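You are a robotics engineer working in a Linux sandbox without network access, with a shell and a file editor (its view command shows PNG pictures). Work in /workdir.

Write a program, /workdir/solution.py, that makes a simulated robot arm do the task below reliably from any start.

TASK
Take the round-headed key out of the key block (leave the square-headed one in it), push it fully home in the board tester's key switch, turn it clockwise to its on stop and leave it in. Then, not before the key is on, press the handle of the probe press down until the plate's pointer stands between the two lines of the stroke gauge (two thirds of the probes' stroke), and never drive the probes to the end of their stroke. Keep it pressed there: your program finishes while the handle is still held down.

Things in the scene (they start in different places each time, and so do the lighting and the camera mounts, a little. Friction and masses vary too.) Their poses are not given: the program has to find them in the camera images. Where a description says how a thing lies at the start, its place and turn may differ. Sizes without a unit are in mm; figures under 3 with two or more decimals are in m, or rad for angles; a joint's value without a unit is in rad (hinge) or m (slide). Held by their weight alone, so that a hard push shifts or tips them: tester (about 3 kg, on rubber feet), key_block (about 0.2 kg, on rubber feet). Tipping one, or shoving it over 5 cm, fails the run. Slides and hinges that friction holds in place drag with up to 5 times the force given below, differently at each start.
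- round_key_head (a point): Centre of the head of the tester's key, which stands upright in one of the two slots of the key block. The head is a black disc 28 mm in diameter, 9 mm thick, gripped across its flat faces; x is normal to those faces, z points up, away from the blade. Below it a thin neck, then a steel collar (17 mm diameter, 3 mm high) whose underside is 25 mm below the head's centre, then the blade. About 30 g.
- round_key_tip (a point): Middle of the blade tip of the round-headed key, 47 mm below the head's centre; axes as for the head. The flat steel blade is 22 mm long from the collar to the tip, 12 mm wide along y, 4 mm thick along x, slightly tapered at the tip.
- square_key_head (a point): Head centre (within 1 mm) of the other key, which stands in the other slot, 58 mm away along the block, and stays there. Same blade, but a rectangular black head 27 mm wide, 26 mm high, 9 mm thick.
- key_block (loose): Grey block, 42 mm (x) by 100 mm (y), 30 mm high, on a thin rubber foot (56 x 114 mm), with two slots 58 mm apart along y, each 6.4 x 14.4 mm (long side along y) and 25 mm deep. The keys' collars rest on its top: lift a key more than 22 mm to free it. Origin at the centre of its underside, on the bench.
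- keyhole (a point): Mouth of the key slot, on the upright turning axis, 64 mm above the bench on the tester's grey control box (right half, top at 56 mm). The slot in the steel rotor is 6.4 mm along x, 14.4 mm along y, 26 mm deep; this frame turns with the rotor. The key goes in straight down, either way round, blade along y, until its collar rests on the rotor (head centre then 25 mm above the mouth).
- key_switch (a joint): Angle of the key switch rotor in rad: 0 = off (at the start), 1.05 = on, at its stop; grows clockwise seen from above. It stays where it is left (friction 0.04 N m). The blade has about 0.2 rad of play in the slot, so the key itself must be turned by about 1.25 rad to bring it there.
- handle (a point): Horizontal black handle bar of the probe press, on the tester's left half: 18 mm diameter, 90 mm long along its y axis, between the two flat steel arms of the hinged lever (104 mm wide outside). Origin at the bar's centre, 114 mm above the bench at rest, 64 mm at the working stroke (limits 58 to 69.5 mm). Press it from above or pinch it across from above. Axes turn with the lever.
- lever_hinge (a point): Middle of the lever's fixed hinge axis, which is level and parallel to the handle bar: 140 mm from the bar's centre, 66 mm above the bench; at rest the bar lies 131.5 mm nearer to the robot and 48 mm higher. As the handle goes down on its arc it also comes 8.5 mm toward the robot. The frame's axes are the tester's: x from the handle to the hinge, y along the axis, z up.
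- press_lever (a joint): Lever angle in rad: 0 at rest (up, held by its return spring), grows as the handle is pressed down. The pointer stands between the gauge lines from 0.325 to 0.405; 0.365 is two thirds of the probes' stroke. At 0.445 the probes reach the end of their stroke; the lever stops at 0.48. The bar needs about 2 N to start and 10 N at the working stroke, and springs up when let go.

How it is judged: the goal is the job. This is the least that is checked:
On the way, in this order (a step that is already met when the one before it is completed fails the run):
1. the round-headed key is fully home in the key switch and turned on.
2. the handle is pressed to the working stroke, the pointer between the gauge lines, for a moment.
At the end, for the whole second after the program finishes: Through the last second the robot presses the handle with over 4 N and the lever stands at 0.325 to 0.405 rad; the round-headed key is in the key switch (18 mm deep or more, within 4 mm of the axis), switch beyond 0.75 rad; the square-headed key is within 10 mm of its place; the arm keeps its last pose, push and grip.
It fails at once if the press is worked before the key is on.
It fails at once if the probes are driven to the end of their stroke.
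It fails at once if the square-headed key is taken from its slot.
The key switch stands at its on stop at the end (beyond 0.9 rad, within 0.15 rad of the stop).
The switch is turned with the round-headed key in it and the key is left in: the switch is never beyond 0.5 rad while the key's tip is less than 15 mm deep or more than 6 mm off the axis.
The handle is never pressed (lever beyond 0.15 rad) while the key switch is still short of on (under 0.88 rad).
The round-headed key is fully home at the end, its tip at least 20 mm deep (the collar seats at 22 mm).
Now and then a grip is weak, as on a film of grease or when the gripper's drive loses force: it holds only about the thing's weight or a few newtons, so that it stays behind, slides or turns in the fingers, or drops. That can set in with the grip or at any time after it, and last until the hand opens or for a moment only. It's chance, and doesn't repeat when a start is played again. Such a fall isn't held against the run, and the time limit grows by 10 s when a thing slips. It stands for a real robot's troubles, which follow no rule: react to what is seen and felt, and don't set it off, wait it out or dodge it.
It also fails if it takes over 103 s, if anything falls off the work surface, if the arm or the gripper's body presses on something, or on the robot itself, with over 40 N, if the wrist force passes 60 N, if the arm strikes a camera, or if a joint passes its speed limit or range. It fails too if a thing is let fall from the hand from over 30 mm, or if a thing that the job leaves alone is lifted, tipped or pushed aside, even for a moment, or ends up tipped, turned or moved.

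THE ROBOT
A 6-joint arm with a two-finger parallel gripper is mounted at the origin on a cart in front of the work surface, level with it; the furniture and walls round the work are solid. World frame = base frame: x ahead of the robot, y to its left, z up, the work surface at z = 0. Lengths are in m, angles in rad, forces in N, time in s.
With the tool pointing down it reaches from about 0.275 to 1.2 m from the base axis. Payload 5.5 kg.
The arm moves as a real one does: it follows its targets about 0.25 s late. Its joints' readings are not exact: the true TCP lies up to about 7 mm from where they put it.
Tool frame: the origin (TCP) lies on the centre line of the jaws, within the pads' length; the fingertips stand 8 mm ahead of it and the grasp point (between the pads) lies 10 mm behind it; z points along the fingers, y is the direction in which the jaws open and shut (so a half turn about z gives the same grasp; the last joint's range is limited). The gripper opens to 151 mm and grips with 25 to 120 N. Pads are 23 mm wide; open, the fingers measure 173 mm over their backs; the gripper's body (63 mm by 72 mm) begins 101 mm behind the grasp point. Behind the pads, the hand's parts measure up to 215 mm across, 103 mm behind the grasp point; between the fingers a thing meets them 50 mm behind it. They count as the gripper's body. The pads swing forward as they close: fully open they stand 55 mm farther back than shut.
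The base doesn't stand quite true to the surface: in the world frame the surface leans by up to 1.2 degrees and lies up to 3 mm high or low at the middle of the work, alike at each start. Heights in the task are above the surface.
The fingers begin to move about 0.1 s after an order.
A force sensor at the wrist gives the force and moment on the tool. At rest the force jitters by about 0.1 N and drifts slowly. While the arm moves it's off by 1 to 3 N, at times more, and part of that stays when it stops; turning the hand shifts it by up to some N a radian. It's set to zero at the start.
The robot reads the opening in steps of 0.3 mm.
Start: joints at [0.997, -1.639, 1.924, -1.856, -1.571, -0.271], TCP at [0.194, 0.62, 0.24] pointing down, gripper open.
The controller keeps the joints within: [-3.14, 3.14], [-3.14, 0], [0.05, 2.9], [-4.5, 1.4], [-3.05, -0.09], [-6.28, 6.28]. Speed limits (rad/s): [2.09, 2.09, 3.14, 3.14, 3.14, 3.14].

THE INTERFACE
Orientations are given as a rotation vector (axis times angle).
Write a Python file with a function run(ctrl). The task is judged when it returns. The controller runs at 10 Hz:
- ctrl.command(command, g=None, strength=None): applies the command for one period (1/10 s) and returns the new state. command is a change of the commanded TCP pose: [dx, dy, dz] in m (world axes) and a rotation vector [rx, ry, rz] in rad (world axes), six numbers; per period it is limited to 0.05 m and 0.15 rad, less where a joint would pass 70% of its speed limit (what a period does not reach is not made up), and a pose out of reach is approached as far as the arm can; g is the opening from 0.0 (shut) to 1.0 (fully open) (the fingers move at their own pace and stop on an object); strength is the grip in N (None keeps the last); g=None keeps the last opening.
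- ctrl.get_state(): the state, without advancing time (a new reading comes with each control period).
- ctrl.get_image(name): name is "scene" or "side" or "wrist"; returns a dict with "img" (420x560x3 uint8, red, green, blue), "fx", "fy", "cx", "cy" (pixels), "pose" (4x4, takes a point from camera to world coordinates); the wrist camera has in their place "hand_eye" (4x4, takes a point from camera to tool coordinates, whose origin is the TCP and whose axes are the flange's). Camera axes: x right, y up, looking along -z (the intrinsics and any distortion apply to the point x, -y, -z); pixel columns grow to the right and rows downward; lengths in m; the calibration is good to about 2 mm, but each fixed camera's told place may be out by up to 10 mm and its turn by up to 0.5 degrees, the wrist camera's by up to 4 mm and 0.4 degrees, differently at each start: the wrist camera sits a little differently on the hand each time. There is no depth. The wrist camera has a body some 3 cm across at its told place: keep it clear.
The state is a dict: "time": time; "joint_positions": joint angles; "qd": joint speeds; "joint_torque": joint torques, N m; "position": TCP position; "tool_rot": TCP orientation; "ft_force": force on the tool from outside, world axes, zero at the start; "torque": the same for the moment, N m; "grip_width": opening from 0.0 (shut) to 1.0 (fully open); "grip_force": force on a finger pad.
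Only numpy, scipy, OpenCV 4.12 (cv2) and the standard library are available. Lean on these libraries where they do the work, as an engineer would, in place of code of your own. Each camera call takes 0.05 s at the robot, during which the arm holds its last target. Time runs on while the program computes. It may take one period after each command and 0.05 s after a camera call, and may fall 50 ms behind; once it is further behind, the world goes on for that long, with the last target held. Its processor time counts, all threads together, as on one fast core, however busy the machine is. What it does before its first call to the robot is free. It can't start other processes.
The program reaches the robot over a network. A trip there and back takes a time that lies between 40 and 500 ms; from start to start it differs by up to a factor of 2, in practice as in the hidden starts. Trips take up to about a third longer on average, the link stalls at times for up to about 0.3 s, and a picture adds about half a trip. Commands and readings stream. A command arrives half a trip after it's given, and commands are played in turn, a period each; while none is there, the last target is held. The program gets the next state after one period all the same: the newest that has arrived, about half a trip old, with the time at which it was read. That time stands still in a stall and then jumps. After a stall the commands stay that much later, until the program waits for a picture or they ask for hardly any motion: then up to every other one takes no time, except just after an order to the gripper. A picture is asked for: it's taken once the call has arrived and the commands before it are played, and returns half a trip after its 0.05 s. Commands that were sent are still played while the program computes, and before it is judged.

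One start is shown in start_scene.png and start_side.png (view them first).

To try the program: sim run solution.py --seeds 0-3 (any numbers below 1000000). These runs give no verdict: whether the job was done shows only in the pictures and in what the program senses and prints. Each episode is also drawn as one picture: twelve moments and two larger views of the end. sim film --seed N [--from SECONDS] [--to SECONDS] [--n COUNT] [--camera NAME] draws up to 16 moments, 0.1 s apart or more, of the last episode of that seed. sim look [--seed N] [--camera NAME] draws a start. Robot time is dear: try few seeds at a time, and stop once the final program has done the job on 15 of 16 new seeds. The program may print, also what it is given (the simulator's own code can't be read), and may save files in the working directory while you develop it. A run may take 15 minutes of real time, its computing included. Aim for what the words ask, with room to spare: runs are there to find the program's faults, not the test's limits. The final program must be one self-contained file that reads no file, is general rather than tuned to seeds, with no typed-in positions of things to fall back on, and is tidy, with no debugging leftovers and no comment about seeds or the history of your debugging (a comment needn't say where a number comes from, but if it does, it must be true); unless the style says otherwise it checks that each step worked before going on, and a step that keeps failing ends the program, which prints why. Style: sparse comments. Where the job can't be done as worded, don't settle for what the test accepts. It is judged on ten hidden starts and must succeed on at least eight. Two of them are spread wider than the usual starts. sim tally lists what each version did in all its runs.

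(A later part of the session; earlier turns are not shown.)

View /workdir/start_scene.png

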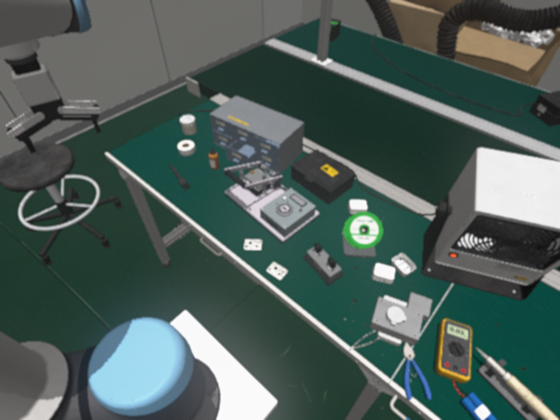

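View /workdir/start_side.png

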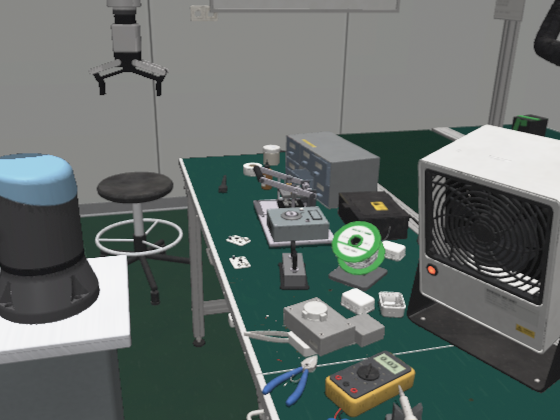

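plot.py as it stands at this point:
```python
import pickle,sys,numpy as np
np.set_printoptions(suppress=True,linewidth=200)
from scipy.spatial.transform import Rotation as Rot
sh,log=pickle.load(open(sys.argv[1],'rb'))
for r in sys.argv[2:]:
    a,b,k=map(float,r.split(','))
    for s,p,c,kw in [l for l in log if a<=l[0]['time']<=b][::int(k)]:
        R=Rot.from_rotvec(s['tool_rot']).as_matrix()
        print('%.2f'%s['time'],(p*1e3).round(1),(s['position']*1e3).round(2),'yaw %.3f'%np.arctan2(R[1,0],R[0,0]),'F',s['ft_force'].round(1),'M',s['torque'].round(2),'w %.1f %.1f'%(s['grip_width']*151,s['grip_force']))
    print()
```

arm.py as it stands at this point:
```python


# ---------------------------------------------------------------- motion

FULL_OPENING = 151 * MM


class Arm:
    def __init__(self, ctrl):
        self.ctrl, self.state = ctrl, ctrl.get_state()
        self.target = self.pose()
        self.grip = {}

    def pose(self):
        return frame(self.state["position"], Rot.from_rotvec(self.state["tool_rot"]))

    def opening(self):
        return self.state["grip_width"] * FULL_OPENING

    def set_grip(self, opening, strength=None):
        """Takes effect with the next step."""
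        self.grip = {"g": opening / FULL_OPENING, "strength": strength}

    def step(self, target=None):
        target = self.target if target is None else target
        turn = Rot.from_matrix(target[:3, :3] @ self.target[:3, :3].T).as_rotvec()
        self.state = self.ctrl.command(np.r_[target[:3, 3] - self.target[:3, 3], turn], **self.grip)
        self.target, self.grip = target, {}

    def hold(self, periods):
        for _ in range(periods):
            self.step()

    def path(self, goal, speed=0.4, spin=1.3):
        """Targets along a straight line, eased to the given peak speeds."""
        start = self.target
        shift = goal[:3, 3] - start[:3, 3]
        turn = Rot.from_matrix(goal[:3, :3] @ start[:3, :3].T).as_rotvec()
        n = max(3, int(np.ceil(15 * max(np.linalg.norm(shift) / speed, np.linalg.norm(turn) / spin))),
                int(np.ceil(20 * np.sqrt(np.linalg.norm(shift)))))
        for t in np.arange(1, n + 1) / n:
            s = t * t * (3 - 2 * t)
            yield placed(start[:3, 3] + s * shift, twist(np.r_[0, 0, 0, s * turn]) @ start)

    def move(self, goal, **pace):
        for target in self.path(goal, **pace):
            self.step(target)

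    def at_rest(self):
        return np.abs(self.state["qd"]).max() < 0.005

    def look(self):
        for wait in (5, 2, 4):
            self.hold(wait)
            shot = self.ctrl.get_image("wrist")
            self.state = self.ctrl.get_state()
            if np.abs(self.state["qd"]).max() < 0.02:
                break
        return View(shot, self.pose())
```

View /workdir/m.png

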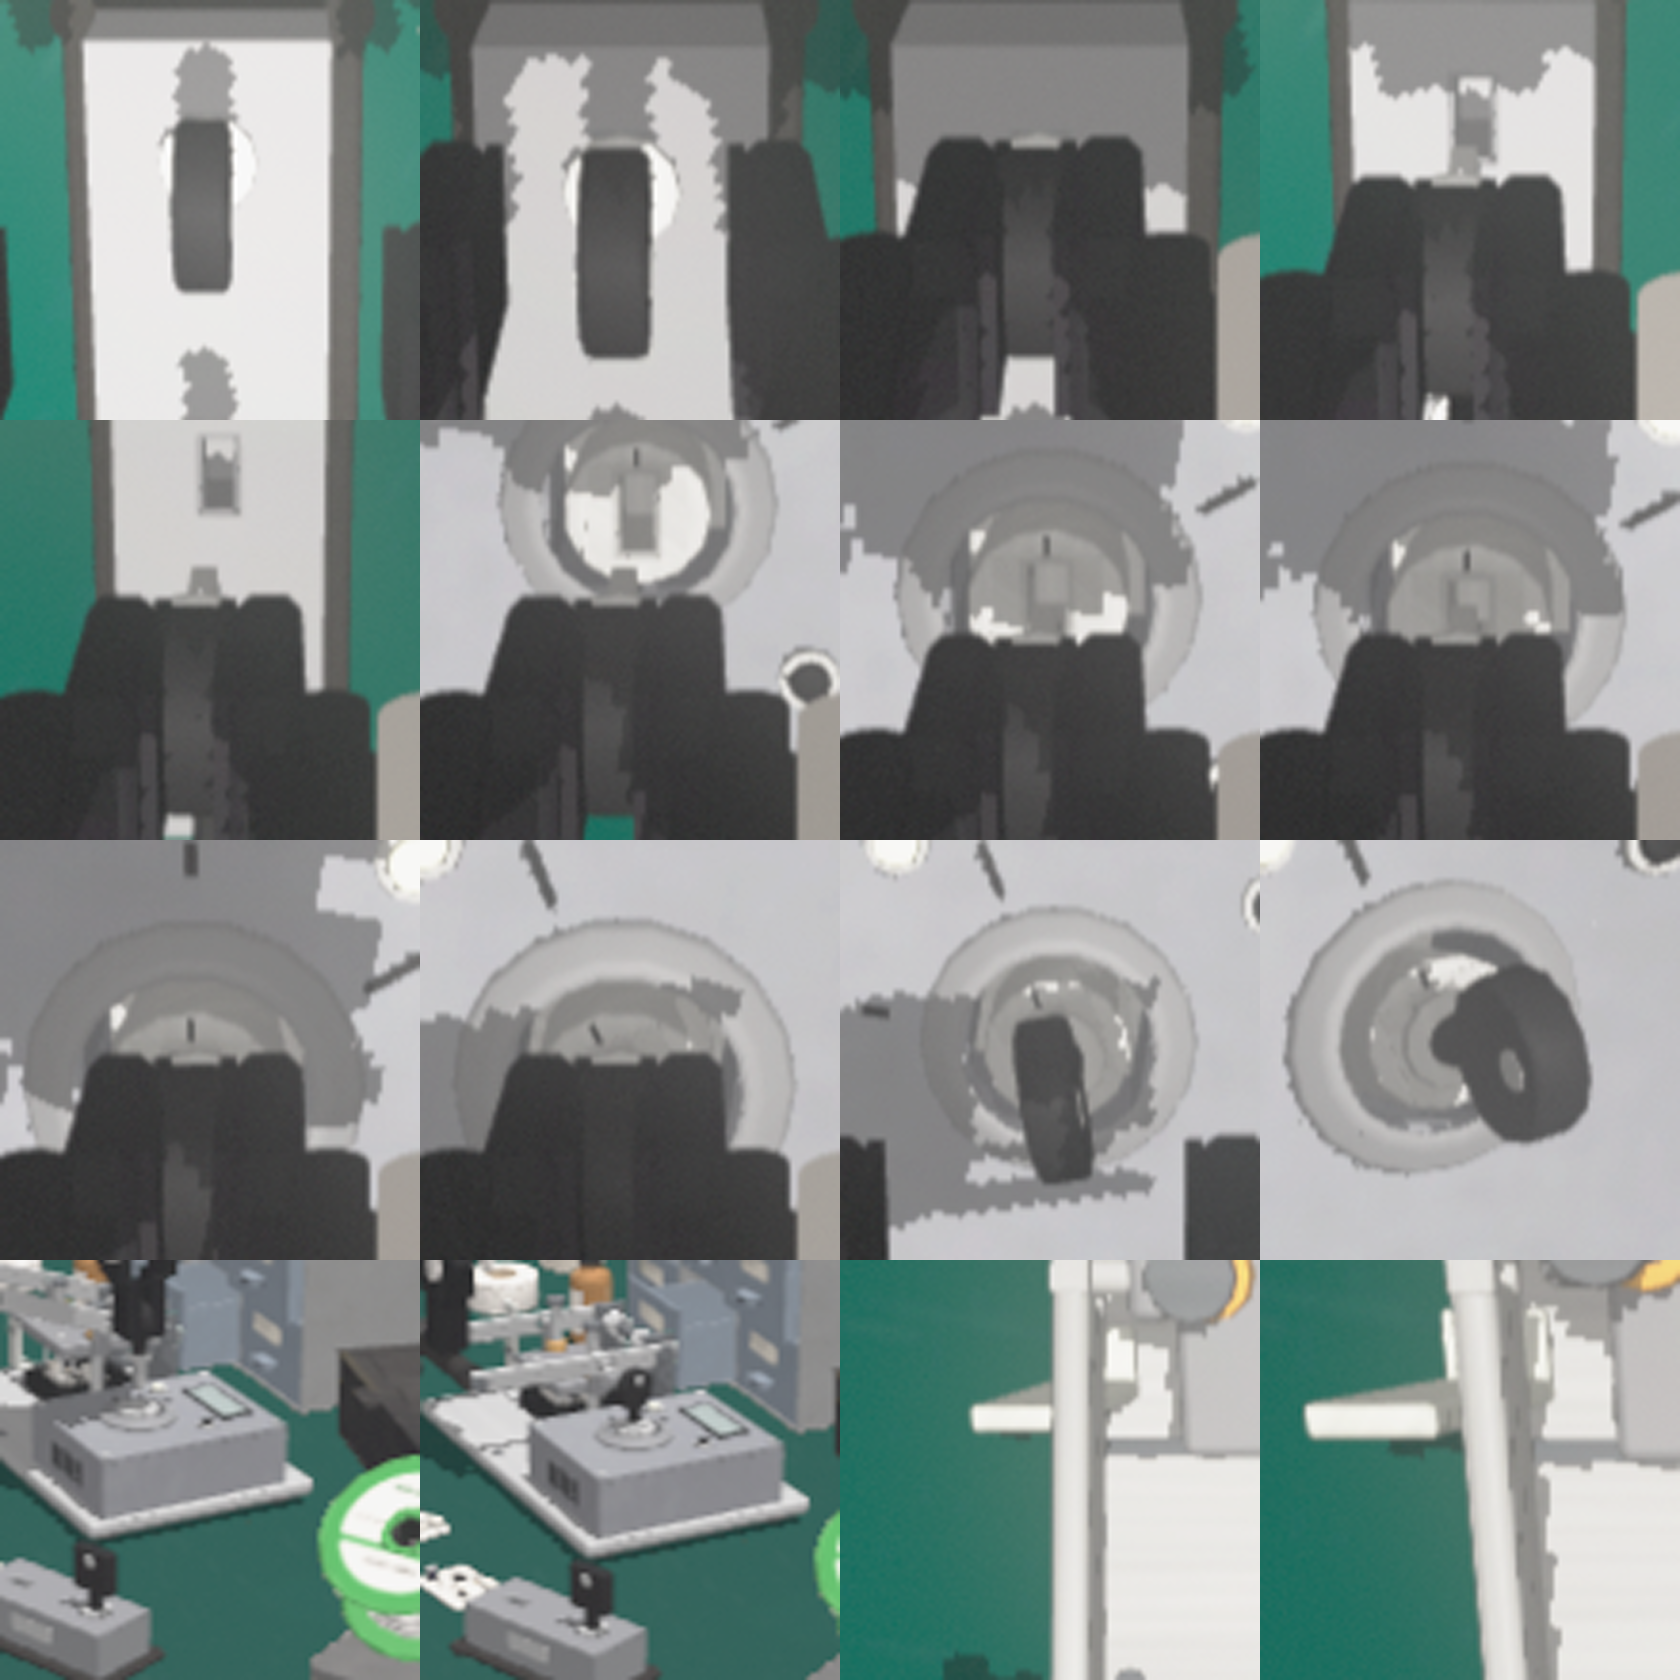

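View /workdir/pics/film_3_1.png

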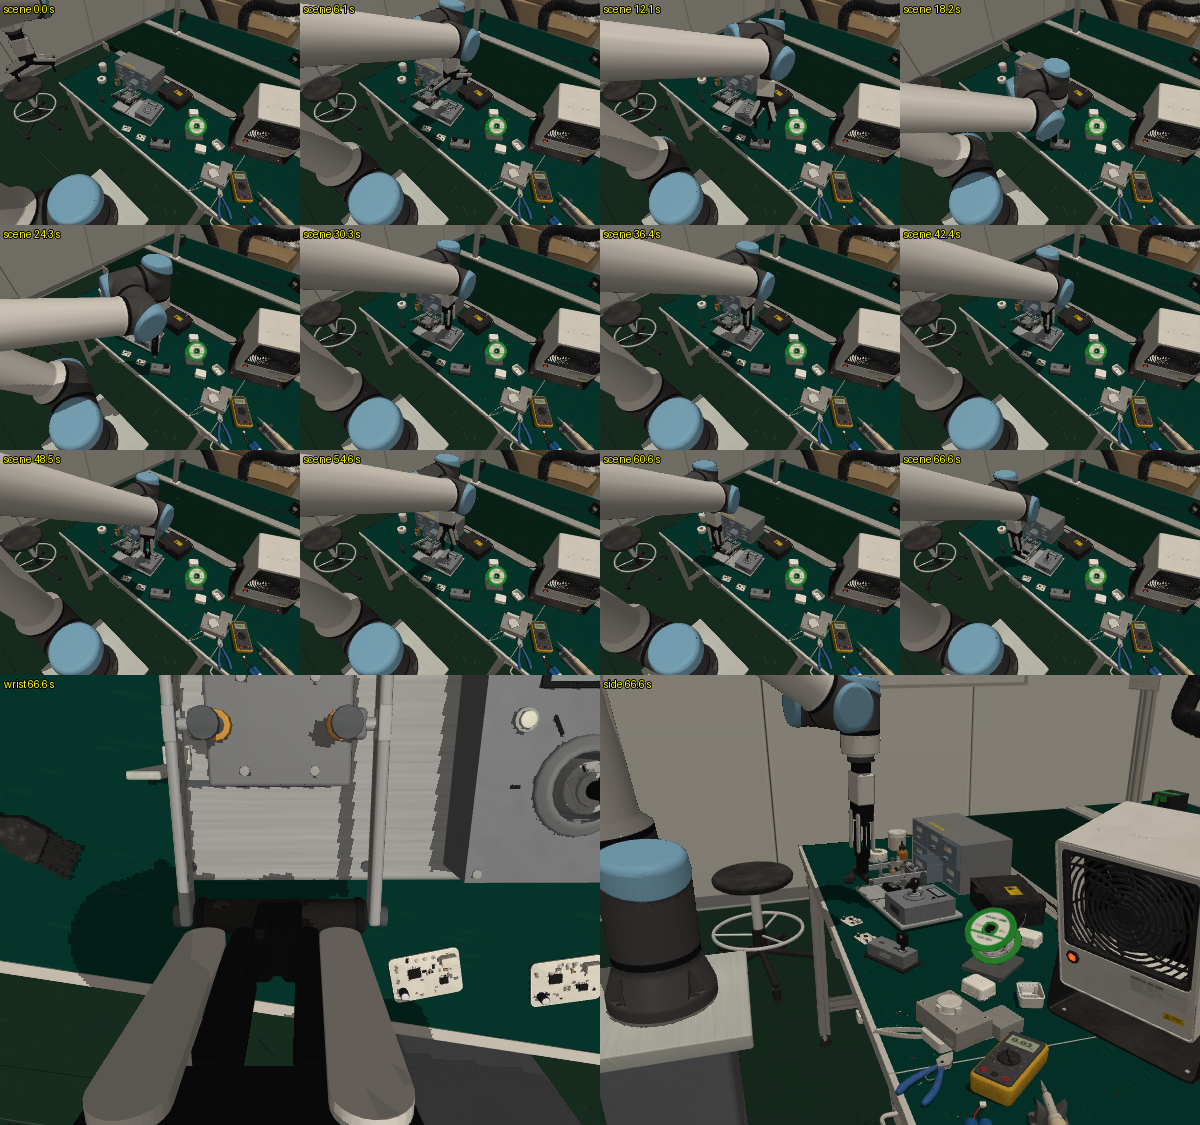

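```bash
cd /workdir; cat >> arm.py <<'E'

    def settle(self):
        """Wait until the readings show the end of the last move."""
        self.hold(3)
        for _ in range(15):
            near = np.linalg.norm(self.pose()[:3, 3] - self.target[:3, 3]) < 2 * MM
            if near and self.at_rest():
                return
            self.step()

    def force(self):
        readings = []
        for _ in range(3):
            self.step()
            readings.append(self.state["ft_force"])
        return np.mean(readings, axis=0)

    def creep(self, goal, lead, zero, limit):
        """Go down to `goal` until the push passes `limit`; True on contact.

        The target never leads the reading by more than `lead`, which bounds
        the contact force however late the readings are.
        """
        deadline = self.state["time"] + 12
        while self.state["time"] < deadline:
            if self.state["ft_force"][2] - zero[2] > limit:
                return True
            if self.state["position"][2] < goal[2, 3] + 0.3 * MM:
                break
            left = goal[:3, 3] - self.target[:3, 3]
            room = lead - (self.state["position"][2] - self.target[2, 3])
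            share = np.clip(min(room, lead / 4) / max(-left[2], 1e-9), 0, 1)
            self.step(placed(self.target[:3, 3] + share * left, goal))
        return False

    def shut(self, strength):
        """Close the fingers; True if they hold something firmly."""
        self.set_grip(0.0, strength)
        firm = 0
        for _ in range(18):
            self.step()
            firm = firm + 1 if self.state["grip_force"] > 0.7 * strength else 0
            if firm >= 3:
                return self.holding()
        return False

    def holding(self):
        return self.opening() > 3 * MM

    def release(self, opening):
        self.set_grip(opening)
        for _ in range(15):
            self.step()
            if self.opening() > opening - 4 * MM:
                return

    def rise(self, dz, **pace):
        self.move(placed(self.target[:3, 3] + dz * UP, self.target), **pace)
E
python3 - <<'E'
s=open('/workdir/arm.py').read()
s=s.replace("""        return np.abs(self.state["qd"]).max() < 0.005
""","""        return np.abs(self.state["qd"]).max() < 0.01
""").replace("""np.abs(self.state["qd"]).max() < 0.02""","self.at_rest()")
open('/workdir/arm.py','w').write(s)
E
cat > job.py <<'E'


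# ---------------------------------------------------------------- the job

QUARTER = np.pi / 2
GRIP = 30.0
KEY_OPENING = 32 * MM
# A key's frame lies at its head's centre, z away from the blade.
KEY_IN_TOOL = np.linalg.inv(placed([0, 0, -4 * MM], down(QUARTER)))
HOME = MOUTH + 25 * MM * UP
BLADE = 22 * MM
ON = 1.05


def rotor_angle(view, camera):
    """Where the rotor's dark index mark points, clockwise from off; None if unseen."""
    angles = np.arange(-0.4, 1.5, 0.02)
    a, r = np.meshgrid(angles, np.linspace(9.4, 11.4, 5) * MM)
    points = MOUTH + np.dstack([r * np.sin(a), r * np.cos(a), 0 * a])
    light = np.log(view.sample(view.project(camera, points)).mean(axis=(0, 2)) + 1)
    dip = np.minimum(light[:-16], light[16:]) - light[8:-8]
    return angles[8 + dip.argmax()] if dip.max() > 0.12 else None


def head_cover(view, camera, key):
    """Share of a round head's place that is black in the picture."""
    outer = hull(view, camera, apply(key, 0.7 * ROUND_HEAD))
    mask = np.zeros(view.rgb.shape[:2], np.uint8)
    cv2.fillConvexPoly(mask, np.round(view.project(camera, outer)).astype(np.int32), 1)
    return blackness(view.rgb[mask > 0]).mean() if mask.any() else 0.0


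class Job:
    def __init__(self, ctrl):
        self.arm = Arm(ctrl)
        self.mount = np.zeros(6)
        self.tester = self.block = None

    def say(self, text):
        print(f"{self.arm.state['time']:5.1f} s  {text}")

    def look_from(self, pose):
        self.arm.move(pose)
        return self.arm.look()

    def camera_in(self, thing, view):
        return np.linalg.inv(thing) @ view.camera(self.mount)

    def find_tester(self):
        for y in (0.26, 0.06, 0.42):
            far = self.look_from(placed([0.48, y, 0.33], down(QUARTER)))
            score, pose = spot_tester(far, self.mount)
            pose, _, matched = fit([far], panel_edges, pose, self.mount)
            self.say(f"tester score {score:.2f}, matched {matched:.2f}")
            if score > 0.3 and matched > 0.6:
                break
        else:
            raise Failure("the tester is not in sight")
        # Two close views a quarter turn apart show how the camera sits on the hand.
        views = [far, self.look_from(pose @ placed([0, -0.015, 0.17], down(QUARTER))),
                 self.look_from(pose @ placed([0, -0.015, 0.17], down(0)))]
        pose = fit(views[:2], panel_edges, pose, self.mount)[0]
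        self.tester, self.mount, matched = fit(views, panel_edges, pose, self.mount,
                                               (10, 6, 3, 2, 1.5), calibrate=True)
        self.tester_view = views[1]
        if matched < 0.6:
            raise Failure("the close views of the tester do not agree")
        self.say(f"tester at {self.tester[:3, 3].round(4)} {self.tester[:3, 2].round(4)} {self.mount.round(4)} {matched:.2f}")

    def refit_tester(self, view):
        pose, _, matched = fit([self.tester_view, view], panel_edges, self.tester, self.mount,
                               (6, 3, 2, 1.5))
        self.say(f"refit {(pose[:3, 3] - self.tester[:3, 3]).round(4)} {matched:.2f}")
        if matched < 0.4:
            raise Failure("lost sight of the tester's panel")
        self.tester = pose

    def find_block(self):
        """Find the block, and from a slanting view which head is the round one."""
        for x, y in ((0.50, -0.07), (0.48, -0.22), (0.56, 0.10), (0.44, 0.05)):
            far = self.look_from(placed([x, y, 0.35], down(0)))
            score, pose = spot_block(far, self.mount, self.tester[2, 3])
            pose, _, matched = fit([far], block_edges, pose, self.mount)
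            self.say(f"block score {score:.2f}, matched {matched:.2f}")
            if score > 0.55 and matched > 0.45:
                break
        else:
            raise Failure("the key block is not in sight")
        self.arm.set_grip(50 * MM)
        for lean, turn in ((0.3, 0.0), (0.4, 0.25), (0.4, -0.25)):
            view = self.look_from(pose @ placed([0, 0, 0.165], down(turn, lean)))
            fits = [fit([far, view], block_edges, pose @ about("z", a), self.mount, (7, 4, 2, 1.5))
                    for a in (0, np.pi)]
            self.block, _, matched = max(fits, key=lambda f: f[2])
            camera = self.camera_in(self.block, view)
            contrast = squareness(view, camera, -SLOT_Y) - squareness(view, camera, SLOT_Y)
            self.say(f"block at {self.block[:3, 3].round(4)} {[round(f[2], 2) for f in fits]} {contrast:.2f}")
            if matched > 0.4 and contrast > 0.25:
                self.block_view = view
                return
        raise Failure("cannot tell the round head from the square one")

    def key_in_block(self):
        """The round key's frame, the way round that turns the hand least."""
        key = self.block @ frame([0, SLOT_Y, HEAD_Z])
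        return key if key[0, 0] >= 0 else key @ about("z", np.pi)

    def take_key(self):
        arm, grasp = self.arm, np.linalg.inv(KEY_IN_TOOL)
        for _ in range(4):
            arm.set_grip(50 * MM)
            view = self.look_from(self.key_in_block() @ frame(0.055 * UP) @ grasp)
            self.block, _, matched = fit([self.block_view, view], block_edges, self.block,
                                         self.mount, (7, 4, 2, 1.5))
            cover = head_cover(view, view.camera(self.mount), self.key_in_block())
            self.say(f"block at {self.block[:3, 3].round(4)} {self.block[:3, 2].round(4)} {matched:.2f} {cover:.2f}")
            if cover < 0.6:
                return False
            if matched < 0.45:
                raise Failure("lost sight of the key block")
            arm.set_grip(KEY_OPENING)
            arm.move(self.key_in_block() @ grasp, speed=0.1)
            arm.settle()
            if not arm.shut(GRIP):
                self.say("no firm grip on the key")
                arm.release(KEY_OPENING)
                continue
            arm.move(self.key_in_block() @ frame(0.04 * UP) @ grasp, speed=0.06)
            arm.move(self.key_in_block() @ frame(0.085 * UP) @ grasp)
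            if arm.holding():
                self.say("key taken")
                return True
            self.say("the key slipped from the fingers")
        raise Failure("the key keeps slipping")

    def sag(self, view):
        """How far the key has slid down the pads, from the rim of its head."""
        camera = self.camera_in(view.tool @ KEY_IN_TOOL, view)
        slant = np.arctan2(camera[1, 3], camera[2, 3])
        drops = np.arange(-10, 25, 0.5) * MM
        rim = 13.7 * MM * np.array([0, np.cos(slant), -np.sin(slant)])
        points = rim - drops[:, None, None] * UP + np.outer([-1.5, 0, 1.5], [MM, 0, 0])
        light = np.log(view.sample(view.project(camera, points)).mean(axis=(1, 2)) + 1)
        return drops[gaussian_filter1d(light, 2, order=1).argmax()]

    def over_keyhole(self, depth, in_tool, offset=(0, 0)):
        """Tool pose that puts the key's tip `depth` below the mouth."""
        return self.tester @ frame(HOME + [*offset, BLADE - depth]) @ np.linalg.inv(in_tool)

    def insert_key(self):
        arm = self.arm
        arm.move(self.over_keyhole(-0.03, KEY_IN_TOOL), speed=0.3)
        view = self.look_from(self.over_keyhole(-0.02, KEY_IN_TOOL))
        if not arm.holding():
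            return False
        self.refit_tester(view)
        sag = self.sag(view)
        self.say(f"sag {sag / MM:.1f}")
        in_tool = KEY_IN_TOOL @ frame(-sag * UP) if abs(sag) > 2.5 * MM else KEY_IN_TOOL
        for offset in np.array([(0, 0), (0, 2), (0, -2), (1.8, 0), (-1.8, 0), (0, 4), (0, -4)]) * MM:
            arm.move(self.over_keyhole(-4 * MM, in_tool, offset), speed=0.05)
            arm.settle()
            zero = arm.force()
            if not arm.holding():
                return False
            stages = ((3.5 * MM, 1.8 * MM, 4), (BLADE - 3 * MM, 3 * MM, 8), (BLADE + 5 * MM, 1.5 * MM, 4))
            felt = any(arm.creep(self.over_keyhole(depth, in_tool, offset), lead, zero, limit)
                       for depth, lead, limit in stages)
            tip = apply(np.linalg.inv(self.tester) @ arm.pose() @ in_tool, -47 * MM * UP)
            depth = MOUTH[2] - tip[2]
            self.say(f"key {depth / MM:.1f} mm deep, contact {felt} {(arm.state['ft_force'] - zero).round(1)}")
            if depth > BLADE - 6 * MM:
                arm.move(self.over_keyhole(depth, in_tool, offset))
                return True
        raise Failure("the key does not enter the switch")

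    def turn_to_stop(self, angle):
        """Turn clockwise from the rotor's `angle` until the stop is felt or the grip gives."""
        arm = self.arm
        arm.settle()
        start, zero = arm.target, arm.state["torque"][2]
        turned, drag, torques = 0.0, np.inf, []
        free = ON - angle + 0.15
        while turned < free + 0.55:
            turned += 0.06 if turned < free - 0.06 else 0.015
            arm.step(start @ about("z", turned))
            torque = arm.state["torque"][2] - zero
            if yaw_of(np.linalg.inv(start) @ arm.pose()) < free - 0.05:
                torques.append(torque)
            else:
                drag = max(np.median(torques[-4:] or [0.2]), 0.04)
            if torque > min(drag + 0.1, 0.45) or arm.opening() > 14 * MM:
                break
        arm.hold(3)
        self.say(f"turned {turned:.2f} rad, drag {drag:.2f}, torque {arm.state['torque'][2] - zero:.2f} N m, {arm.state['ft_force'].round(1)} {arm.opening():.4f}")
        arm.move(start @ about("z", max(turned - 0.25, 0)))

    def switch_on(self):
        arm, angle = self.arm, 0.0
        for _ in range(4):
            self.turn_to_stop(angle)
            arm.release(50 * MM)
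            arm.rise(0.06)
            view = arm.look()
            self.refit_tester(view)
            camera = self.camera_in(self.tester, view)
            angle = rotor_angle(view, camera)
            key = placed(HOME, about("z", -(angle or 0)))
            cover = head_cover(view, camera, key)
            self.say(f"rotor at {angle}, cover {cover:.2f}")
            if cover < 0.5 or angle is None:
                raise Failure("the key is not in the switch")
            if angle > ON - 0.1:
                return
            arm.set_grip(KEY_OPENING)
            arm.move(self.tester @ key @ np.linalg.inv(KEY_IN_TOOL), speed=0.1)
            arm.settle()
            arm.shut(GRIP)
        raise Failure("the switch does not reach its on stop")

    def on_handle(self, lever, lift):
        """Tool pose with the shut fingertips rolling on top of the bar."""
        rest = np.arcsin(48 / 140)
        bar = HINGE + 140 * MM * np.array([-np.cos(rest - lever), 0, np.sin(rest - lever)])
        return self.tester @ placed(bar + [(4 - 9 * lever) * MM, 0, 17 * MM + lift], down(0))

    def press(self):
        arm = self.arm
        arm.set_grip(0.0, 60.0)
        arm.move(self.on_handle(0, 0.03))
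        arm.move(self.on_handle(0, 8 * MM))
        arm.settle()
        zero = arm.force()
        lift, trace = 8 * MM, []
        while len(trace) < 5 or min(push for _, push in trace[-5:]) < 1.2:
            if lift < -20 * MM:
                raise Failure("did not feel the handle")
            lift -= 0.6 * MM
            arm.step(self.on_handle(0, lift))
            height = (np.linalg.inv(self.tester) @ arm.pose())[2, 3]
            trace.append((height, arm.state["ft_force"][2] - zero[2]))
        touch = min((height for height, push in trace if push < 1.2), default=trace[0][0])
        touch -= (np.linalg.inv(self.tester) @ self.on_handle(0, 0))[2, 3]
        self.say(f"touch {touch / MM:.1f}")
        for lever in np.linspace((touch - lift) / 0.1315, 0.37, 22):
            arm.step(self.on_handle(lever, touch - 0.5 * MM))
        arm.settle()
        force = arm.force() - zero
        self.say(f"handle held down with {force[2]:.1f} N {force.round(1)}")
        arm.look()
        if not 5 < force[2] < 20:
            raise Failure("the handle's force is not that of the working stroke")


def run(ctrl):
    job = Job(ctrl)
    try:
        job.find_tester()
        job.find_block()
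        for _ in range(3):
            if not job.take_key():
                raise Failure("the key fell")
            if job.insert_key():
                break
            job.arm.rise(0.03)
        job.switch_on()
        job.press()
    except Failure as why:
        job.say(f"stopped: {why}")
E
cat vis.py arm.py job.py rec.py > x.py; time sim run x.py --seeds 2-5
```

```text
seed 2: ran (16.05 s, 0.8 s of it while the program computed)
  peaks (forces smoothed over 0.04 s; joint_speed as a share of its limit): {'wrist_N': 1.44, 'joint_speed': 0.4}
  printed:
      2.6 s  tester score 0.79, matched 1.00
      7.3 s  tester at [0.4808 0.185  0.0061] [-0.0158 -0.0052  0.9999] [-0.0014  0.0009  0.0003  0.0048 -0.0009 -0.0007] 0.98
      9.6 s  block score 0.83, matched 0.78
     11.7 s  block at [ 0.4958 -0.003   0.0034] [np.float64(0.58), np.float64(0.72)] 0.42
     14.6 s  block at [ 0.4965 -0.0029  0.005 ] [-0.0233 -0.0074  0.9997] 0.85 0.59
     14.6 s  stopped: the key fell
    saved 0faf
seed 3: ran (48.65 s, 0.56 s of it while the program computed)
  peaks (forces smoothed over 0.04 s; joint_speed as a share of its limit): {'wrist_N': 10.13, 'joint_speed': 0.42}
  printed:
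      2.6 s  tester score 0.81, matched 0.89
      7.3 s  tester at [0.479  0.1324 0.008 ] [-0.0136  0.0011  0.9999] [-0.0007 -0.0008 -0.0003  0.0014 -0.004  -0.0015] 0.82
      9.4 s  block score 0.80, matched 0.67
     11.4 s  block at [ 0.4489 -0.1263  0.0033] [np.float64(0.38), np.float64(0.59)] 0.81
     14.2 s  block at [ 0.4498 -0.1259  0.0051] [-0.0217 -0.0061  0.9997] 0.87 1.00
     18.0 s  key taken
     20.7 s  refit [ 0.0003  0.0007 -0.0004] 0.72
     20.7 s  sag -0.5
     31.5 s  key 26.7 mm deep, contact False [-0.4  0.2  1.9]
     36.5 s  turned 1.47 rad, drag 0.07, torque 0.26 N m, [ 0.1 -1.4 -0.2] 0.0084
     38.8 s  refit [-0.0003 -0.0004  0.0007] 0.81
     38.8 s  rotor at 1.0600000000000014, cover 0.99
     43.3 s  touch 0.5
     46.4 s  handle held down with 9.2 N [0.3 3.2 9.2]
    saved 8530
seed 4: ran (48.4 s, 0.68 s of it while the program computed)
  peaks (forces smoothed over 0.04 s; joint_speed as a share of its limit): {'wrist_N': 13.96, 'joint_speed': 0.39}
  printed:
      2.6 s  tester score 0.77, matched 0.98
      7.5 s  tester at [0.4472 0.2191 0.0036] [-0.0118 -0.0058  0.9999] [-0.0005 -0.0016 -0.0005  0.0029 -0.0022 -0.0009] 0.99
      9.9 s  block score 0.89, matched 0.92
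     12.0 s  block at [ 0.4531 -0.0959 -0.0004] [np.float64(0.64), np.float64(0.54)] 0.71
     14.8 s  block at [ 0.4549 -0.0959  0.0002] [-0.0214 -0.0051  0.9998] 0.92 1.00
     18.9 s  key taken
     21.7 s  refit [ 0.0003  0.0003 -0.0002] 0.70
     21.7 s  sag -1.5
     30.9 s  key 21.4 mm deep, contact True [-0.8  0.5  4.3]
     36.0 s  turned 1.47 rad, drag 0.09, torque 0.25 N m, [-0.  -0.5  1.3] 0.0075
     39.0 s  refit [-0.0001  0.      0.0002] 0.86
     39.0 s  rotor at 1.0600000000000014, cover 0.99
     42.9 s  touch 4.4
     46.0 s  handle held down with 9.8 N [ 0.3 -0.2  9.8]
    saved 70cc
seed 5: ran (46.68 s, 0.5 s of it while the program computed)
  peaks (forces smoothed over 0.04 s; joint_speed as a share of its limit): {'wrist_N': 14.67, 'joint_speed': 0.42}
  printed:
      2.6 s  tester score 0.81, matched 1.00
      7.3 s  tester at [0.5185 0.2059 0.006 ] [-0.0133 -0.0035  0.9999] [-0.0013 -0.0036 -0.0012  0.0016 -0.0007 -0.0004] 0.98
      9.5 s  block score 0.76, matched 0.74
     11.4 s  block at [ 0.5181 -0.1597  0.0007] [np.float64(0.5), np.float64(0.66)] 0.73
     14.2 s  block at [ 0.519  -0.1596  0.0017] [-0.0194 -0.0118  0.9997] 0.86 0.64
     18.1 s  key taken
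     21.3 s  refit [ 0.0001  0.0001 -0.0005] 0.75
     21.3 s  sag -1.0
     29.8 s  key 21.3 mm deep, contact True [-1.9 -0.6  6.6]
     35.1 s  turned 1.51 rad, drag 0.19, torque 0.38 N m, [ 0.8 -0.6  1.3] 0.0075
     37.4 s  refit [-0.0001  0.0001  0.0009] 0.92
     37.4 s  rotor at 1.0600000000000014, cover 0.93
     41.3 s  touch 3.5
     44.4 s  handle held down with 9.4 N [-0.6  0.4  9.4]
    saved 78ea
seed 2 drawn, picture: /workdir/pics/film_7_2.png
seed 3 drawn, picture: /workdir/pics/film_7_3.png
seed 4 drawn, picture: /workdir/pics/film_7_4.png
seed 5 drawn, picture: /workdir/pics/film_7_5.png
4 run

real	2m49.205s
user	0m0.044s
sys	0m0.012s
```

```bash
cd /workdir; python3 plot.py d/r_8530.pkl 15.5,18.5,2 22,37,3 39.5,46.5,3; cat > sheet.py <<'E'
import pickle,cv2,numpy as np,sys
rows=[]
for t in sys.argv[2:]:
    sh=pickle.load(open(f'd/r_{t}.pkl','rb'))[0]
    rows.append(np.hstack([sh[int(i)]['img'][:300,70:490,::-1] if int(i)<len(sh) else np.zeros((300,420,3),'u1') for i in sys.argv[1].split(',')]))
cv2.imwrite('m.png',np.vstack(rows))
E
python3 sheet.py 3,4,5,6 0faf 8530 70cc 78ea
```

View /workdir/m.png

```text
15.54 [ 441.9 -154.4   55.7] [ 441.82 -154.41   57.47] yaw 1.333 F [ 0.4 -0.4 -0.8] M [-0.05  0.06  0.  ] w 32.1 0.0
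15.73 [ 441.9 -154.4   55.7] [ 441.91 -154.43   56.16] yaw 1.333 F [ 0.6 -0.3 -0.4] M [-0.05  0.06 -0.01] w 32.1 0.0
15.94 [ 441.9 -154.4   55.7] [ 441.89 -154.41   55.8 ] yaw 1.333 F [ 0.5 -0.3 -0.3] M [-0.05  0.05 -0.  ] w 32.1 0.0
16.13 [ 441.9 -154.4   55.7] [ 441.91 -154.43   55.76] yaw 1.333 F [ 0.5 -0.3 -0.3] M [-0.05  0.06 -0.  ] w 20.4 0.0
16.34 [ 441.9 -154.4   55.7] [ 442.03 -154.54   55.96] yaw 1.333 F [-1.9  1.5  6.3] M [0.7  0.93 0.01] w 7.3 30.2
16.54 [ 441.9 -154.4   56.7] [ 442.03 -154.53   55.96] yaw 1.333 F [-2.   1.4  6.4] M [0.7  0.93 0.01] w 7.3 30.2
16.73 [ 441.7 -154.5   63. ] [ 442.03 -154.52   55.96] yaw 1.333 F [-1.8  1.3  5.8] M [0.64 0.88 0.02] w 7.3 30.1
16.94 [ 441.5 -154.5   73. ] [ 441.82 -154.37   57.07] yaw 1.333 F [-0.3  0.6 -0.6] M [-0.06  0.07 -0.01] w 7.3 29.7
17.14 [ 441.3 -154.6   83.7] [ 441.73 -154.43   62.3 ] yaw 1.333 F [ 0.4  0.4 -1.6] M [-0.05  0.06  0.01] w 7.3 29.7
17.33 [ 441.1 -154.6   92.2] [ 441.57 -154.5    70.37] yaw 1.333 F [-0.  -0.5 -1.1] M [-0.05  0.06 -0.01] w 7.3 29.7
17.54 [ 441.  -154.7   95.7] [ 441.41 -154.62   80.71] yaw 1.333 F [-0.5 -0.3 -1.4] M [-0.05  0.07  0.  ] w 7.3 29.7
17.74 [ 440.7 -154.8  111.6] [ 441.25 -154.69   89.29] yaw 1.333 F [ 0.4 -0.3 -0.3] M [-0.05  0.06 -0.  ] w 8.1 15.6
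17.94 [ 440.2 -154.9  136. ] [ 441.01 -154.64   95.25] yaw 1.333 F [-0.   0.1 -1.3] M [-0.05  0.07 -0.  ] w 8.1 14.9
18.13 [ 440.5 -151.3  140.8] [ 440.75 -154.73  108.13] yaw 1.333 F [ 0.2 -1.2 -0.5] M [-0.06  0.07 -0.  ] w 8.1 14.9
18.34 [ 443.9 -125.   141.2] [ 440.64 -155.02  128.25] yaw 1.333 F [0.5 0.6 0.5] M [-0.09  0.06 -0.  ] w 8.1 14.9

22.01 [477.3 132.9 118.6] [477.31 132.89 118.68] yaw 1.599 F [ 0.1 -0.1 -0.4] M [-0.03  0.04  0.01] w 8.1 14.9
22.31 [477.3 132.9 117.7] [477.3  132.9  118.58] yaw 1.599 F [ 0.1  0.  -0.5] M [-0.03  0.04 -0.  ] w 8.1 14.9
22.61 [477.4 132.9 116.6] [477.32 132.91 118.17] yaw 1.599 F [ 0.1 -0.3 -0.3] M [-0.02  0.05 -0.  ] w 8.1 14.9
22.91 [477.4 132.9 115.6] [477.32 132.92 117.05] yaw 1.599 F [ 0.2  0.1 -0.5] M [-0.02  0.04 -0.  ] w 8.1 14.9
23.21 [477.4 132.9 114.7] [477.34 132.91 116.11] yaw 1.599 F [ 0.3  0.  -0.3] M [-0.02  0.05 -0.  ] w 8.1 14.9
23.51 [477.4 132.9 113.6] [477.36 132.9  115.11] yaw 1.599 F [ 0.3 -0.1 -0.7] M [-0.02  0.04 -0.  ] w 8.1 14.9
23.81 [477.4 132.9 112.7] [477.39 132.9  114.13] yaw 1.599 F [ 0.1  0.2 -0.6] M [-0.03  0.05 -0.  ] w 8.1 14.9
24.10 [477.4 132.9 111.7] [477.4  132.9  113.18] yaw 1.599 F [ 0.1  0.1 -0.4] M [-0.02  0.04 -0.  ] w 8.1 14.9
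24.41 [477.5 132.9 111.1] [477.39 132.92 112.13] yaw 1.599 F [-0.1  0.4 -0.4] M [-0.02  0.05  0.  ] w 8.1 14.9
24.70 [477.5 132.9 111.1] [477.43 132.91 111.33] yaw 1.599 F [ 0.2 -0.1 -0.5] M [-0.02  0.05 -0.  ] w 8.1 14.9
25.01 [477.5 132.9 108.9] [477.43 132.92 111.08] yaw 1.599 F [-0.1  0.2 -0.4] M [-0.02  0.05 -0.  ] w 8.1 14.9
25.30 [477.5 132.9 107.4] [477.47 132.89 109.91] yaw 1.599 F [ 0.   0.1 -0.5] M [-0.02  0.04  0.01] w 8.1 14.9
25.61 [477.6 132.9 105.6] [477.5  132.91 108.14] yaw 1.599 F [-0.1 -0.  -0.7] M [-0.03  0.04 -0.  ] w 8.1 14.9
25.91 [477.6 132.9 104.1] [477.53 132.92 106.51] yaw 1.599 F [ 0.1 -0.3 -0.4] M [-0.03  0.06 -0.  ] w 8.1 14.9
26.21 [477.6 132.9 102.4] [477.55 132.92 104.91] yaw 1.599 F [ 0.2  0.1 -0.8] M [-0.03  0.05  0.  ] w 8.1 14.9
26.51 [477.6 132.9 100.8] [477.57 132.92 103.23] yaw 1.599 F [-0.1  0.1 -0.8] M [-0.03  0.04  0.01] w 8.1 14.9
26.81 [477.7 132.9  99.2] [477.61 132.93 101.64] yaw 1.599 F [ 0.3 -0.2 -0.7] M [-0.03  0.05 -0.  ] w 8.1 14.9
27.11 [477.7 132.9  97.6] [477.63 132.92 100.01] yaw 1.599 F [ 0.2 -0.3 -0.8] M [-0.03  0.05 -0.  ] w 8.1 14.9
27.41 [477.7 132.9  95.9] [477.65 132.93  98.37] yaw 1.599 F [-0.1 -0.2 -0.9] M [-0.03  0.04  0.  ] w 8.1 14.9
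27.71 [477.7 132.9  95.6] [477.69 132.94  96.74] yaw 1.599 F [-0.1 -0.7 -0.9] M [-0.03  0.05  0.  ] w 8.1 14.9
28.01 [477.7 132.9  95.6] [477.7  132.94  95.75] yaw 1.599 F [-0.1 -0.7 -1. ] M [-0.04  0.05  0.  ] w 8.1 14.9
28.30 [477.7 132.9  94.5] [477.69 132.94  95.58] yaw 1.599 F [-0.3 -0.7 -0.9] M [-0.04  0.05  0.  ] w 8.1 14.9
28.60 [477.8 132.9  93.8] [477.73 132.92  95.  ] yaw 1.599 F [-0.  -0.6 -0.9] M [-0.03  0.04  0.  ] w 8.1 14.9
28.90 [477.8 132.9  92.9] [477.74 132.93  94.13] yaw 1.599 F [ 0.1 -0.2 -0.8] M [-0.03  0.05 -0.  ] w 8.1 14.9
29.21 [477.8 132.9  92.2] [477.89 132.92  93.43] yaw 1.599 F [-0.6 -0.4  1.1] M [-0.11  0.18 -0.  ] w 8.1 14.9
29.51 [477.8 132.9  91.4] [477.89 132.92  92.62] yaw 1.599 F [-0.5 -0.2  1.4] M [-0.04  0.19  0.  ] w 8.1 14.9
29.80 [477.8 132.9  90.7] [477.91 132.93  91.9 ] yaw 1.599 F [-0.4 -0.   1.4] M [-0.04  0.19  0.  ] w 8.1 14.9
30.11 [477.8 133.   89.9] [477.93 132.92  91.18] yaw 1.599 F [-0.1 -0.1  1.8] M [-0.03  0.19 -0.  ] w 8.1 14.9
30.41 [477.8 133.   89.2] [477.94 132.93  90.42] yaw 1.599 F [-0.3 -0.4  1.4] M [-0.03  0.18  0.01] w 8.1 14.9
30.71 [477.9 133.   88.4] [477.97 132.95  89.7 ] yaw 1.599 F [-0.2 -0.3  1.5] M [-0.03  0.18 -0.  ] w 8.4 14.9
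31.01 [477.9 133.   87.7] [477.97 132.95  88.93] yaw 1.599 F [-0.4  0.   1.5] M [-0.02  0.17 -0.01] w 8.4 14.9
31.31 [477.9 133.   87.6] [477.99 132.95  88.22] yaw 1.599 F [-0.3 -0.   1.5] M [-0.03  0.16 -0.  ] w 8.4 14.9
31.60 [477.9 133.   87.7] [477.98 132.94  87.79] yaw 1.599 F [-0.3 -0.1  1.5] M [-0.03  0.17  0.  ] w 8.4 14.9
31.91 [477.9 133.   87.9] [477.99 132.93  87.73] yaw 1.599 F [-0.2 -0.1  1. ] M [-0.04  0.13 -0.01] w 8.4 14.9
32.20 [477.9 133.   87.9] [477.86 132.94  87.77] yaw 1.599 F [-0.  -0.1 -0.6] M [-0.02  0.04 -0.  ] w 8.4 14.6
32.50 [477.9 133.   87.9] [477.85 132.95  87.83] yaw 1.586 F [-0.  -0.7 -0.9] M [-0.03  0.05  0.01] w 8.4 14.6
32.81 [477.9 133.   87.9] [477.85 132.95  87.84] yaw 1.451 F [-0.4  0.3  0.2] M [-0.03  0.04  0.  ] w 8.4 14.6
33.10 [477.9 133.   87.9] [477.88 132.93  87.84] yaw 1.282 F [-0.1 -0.5 -0.4] M [-0.09 -0.06  0.07] w 8.4 14.6
33.41 [477.9 133.   87.9] [477.88 132.94  87.87] yaw 1.098 F [ 0.8 -1.1 -1. ] M [-0.11 -0.09  0.07] w 8.4 14.6
33.70 [477.9 133.   87.9] [477.89 132.91  87.86] yaw 0.923 F [ 0.6  0.2 -1.3] M [-0.12 -0.12  0.07] w 8.4 14.6
34.01 [477.9 133.   87.9] [477.89 132.93  87.86] yaw 0.738 F [ 0.7 -0.6 -0.5] M [-0.16 -0.11  0.07] w 8.4 14.6
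34.31 [477.9 133.   87.9] [477.9  132.91  87.87] yaw 0.558 F [ 1.1 -0.9 -1.5] M [-0.19 -0.13  0.07] w 8.4 14.6
34.61 [477.9 133.   87.9] [477.89 132.92  87.87] yaw 0.449 F [ 0.7 -0.6 -1. ] M [-0.22 -0.11  0.07] w 8.4 14.6
34.91 [477.9 133.   87.9] [477.89 132.93  87.86] yaw 0.395 F [ 0.8 -0.6 -0.4] M [-0.22 -0.11  0.06] w 8.4 14.6
35.21 [477.9 133.   87.9] [477.9  132.91  87.87] yaw 0.349 F [ 0.4 -1.1 -1. ] M [-0.23 -0.12  0.07] w 8.4 14.6
35.51 [477.9 133.   87.9] [477.91 132.9   87.88] yaw 0.304 F [-0.  -0.9 -0.5] M [-0.23 -0.11  0.07] w 8.4 14.6
35.81 [477.9 133.   87.9] [477.9  132.91  87.88] yaw 0.259 F [ 1.  -1.  -0.3] M [-0.26 -0.1   0.09] w 8.4 14.7
36.11 [477.9 133.   87.9] [477.93 132.87  87.9 ] yaw 0.214 F [ 0.5 -0.9 -0.3] M [-0.37 -0.06  0.17] w 8.4 15.0
36.41 [477.9 133.   87.9] [477.92 132.85  87.9 ] yaw 0.169 F [-0.  -1.4 -0.2] M [-0.5  -0.02  0.24] w 8.4 16.1
36.71 [477.9 133.   87.9] [477.91 132.84  87.9 ] yaw 0.136 F [ 0.2 -1.7  0.1] M [-0.62  0.03  0.28] w 8.4 17.5

39.58 [421.2 280.2 167.5] [457.03 189.87 155.4 ] yaw 0.249 F [ 0.9  0.6 -1.3] M [-0.09  0.01 -0.01] w 0.0 0.0
39.88 [419.4 285.4 151.9] [433.23 252.16 163.73] yaw 0.106 F [-1.7  0.  -2.3] M [ 0.16  0.1  -0.01] w -0.0 0.0
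40.17 [419.5 285.4 146.2] [421.48 280.96 161.48] yaw 0.040 F [-0.8 -1.1 -0.1] M [ 0.06  0.07 -0.01] w -0.0 0.0
40.48 [419.5 285.4 146.2] [419.6  284.97 148.49] yaw 0.030 F [ 0.2 -0.5 -0.7] M [-0.01  0.04 -0.01] w -0.0 0.0
40.78 [419.5 285.4 146.2] [419.48 285.35 146.39] yaw 0.029 F [-0.3 -0.3 -0.1] M [-0.01  0.04 -0.  ] w 0.0 0.0
41.08 [419.5 285.4 146.2] [419.5  285.41 146.19] yaw 0.029 F [-0.3 -0.3 -0.1] M [-0.01  0.05 -0.  ] w 0.0 0.0
41.38 [419.5 285.4 144.4] [419.49 285.4  146.16] yaw 0.029 F [-0.2 -0.4  0. ] M [-0.01  0.04 -0.01] w -0.0 0.0
41.68 [419.5 285.4 142.6] [419.52 285.38 145.17] yaw 0.029 F [-0.7 -0.3 -0.2] M [-0.01  0.04  0.  ] w -0.0 0.0
41.98 [419.6 285.4 140.8] [419.51 285.38 143.44] yaw 0.029 F [-0.2 -0.5  0.2] M [-0.02  0.04 -0.01] w 0.0 0.0
42.28 [419.6 285.4 139. ] [419.57 285.39 141.68] yaw 0.029 F [-0.5 -0.5 -0.4] M [-0.01  0.05 -0.  ] w -0.0 0.0
42.58 [419.6 285.4 137.2] [419.58 285.4  139.89] yaw 0.029 F [ 0.1 -0.  -0.2] M [0.   0.04 0.  ] w 0.0 0.0
42.88 [419.6 285.4 135.4] [419.64 285.38 138.11] yaw 0.029 F [-0.9 -0.2  1.8] M [-0.03  0.47 -0.  ] w 0.0 1.1
43.17 [419.7 285.4 133.6] [419.41 285.42 136.3 ] yaw 0.029 F [-4.2 -0.4  3.8] M [-0.06  1.78  0.  ] w 0.0 1.9
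43.48 [416.6 285.3 130.3] [419.4  285.42 134.5 ] yaw 0.029 F [-5.  -0.4  4.3] M [-0.06  1.97  0.01] w -0.0 2.1
43.78 [414.5 285.2 124. ] [418.35 285.43 132.54] yaw 0.029 F [ 0.7 -0.3  1.8] M [ 0.1  -0.43 -0.  ] w 0.0 1.1
44.08 [412.8 285.1 117.6] [416.22 285.35 127.55] yaw 0.029 F [2.4 0.2 2.3] M [ 0.19 -0.99 -0.  ] w 0.0 1.2
44.38 [411.3 285.1 111.1] [414.43 285.34 121.59] yaw 0.029 F [3.1 0.4 3.5] M [ 0.37 -1.06 -0.01] w 0.0 1.7
44.68 [410.2 285.  104.6] [412.85 285.34 115.09] yaw 0.029 F [2.5 0.8 3.8] M [ 0.53 -0.91 -0.01] w 0.0 2.2
44.98 [409.3 285.   98.1] [411.57 285.35 108.67] yaw 0.029 F [1.6 1.5 5.7] M [ 0.71 -0.65 -0.01] w 0.0 2.9
45.27 [408.8 285.   91.6] [410.61 285.36 102.41] yaw 0.029 F [1.5 2.  6.4] M [ 0.89 -0.42 -0.01] w 0.0 3.5
45.58 [408.6 285.   87.2] [409.94 285.4   95.78] yaw 0.029 F [-0.   2.3  8. ] M [ 1.09 -0.15 -0.01] w 0.0 4.1
45.88 [408.6 285.   87.2] [409.55 285.42  89.97] yaw 0.029 F [0.3 2.9 9.2] M [ 1.29 -0.07 -0.01] w 0.0 4.6
46.18 [408.6 285.   87.2] [409.48 285.43  88.28] yaw 0.029 F [-0.1  3.   9.1] M [ 1.31  0.03 -0.01] w 0.0 4.7
46.48 [408.6 285.   87.2] [409.47 285.43  88.09] yaw 0.029 F [-0.   2.8  9.1] M [ 1.31  0.05 -0.01] w 0.0 4.8
```

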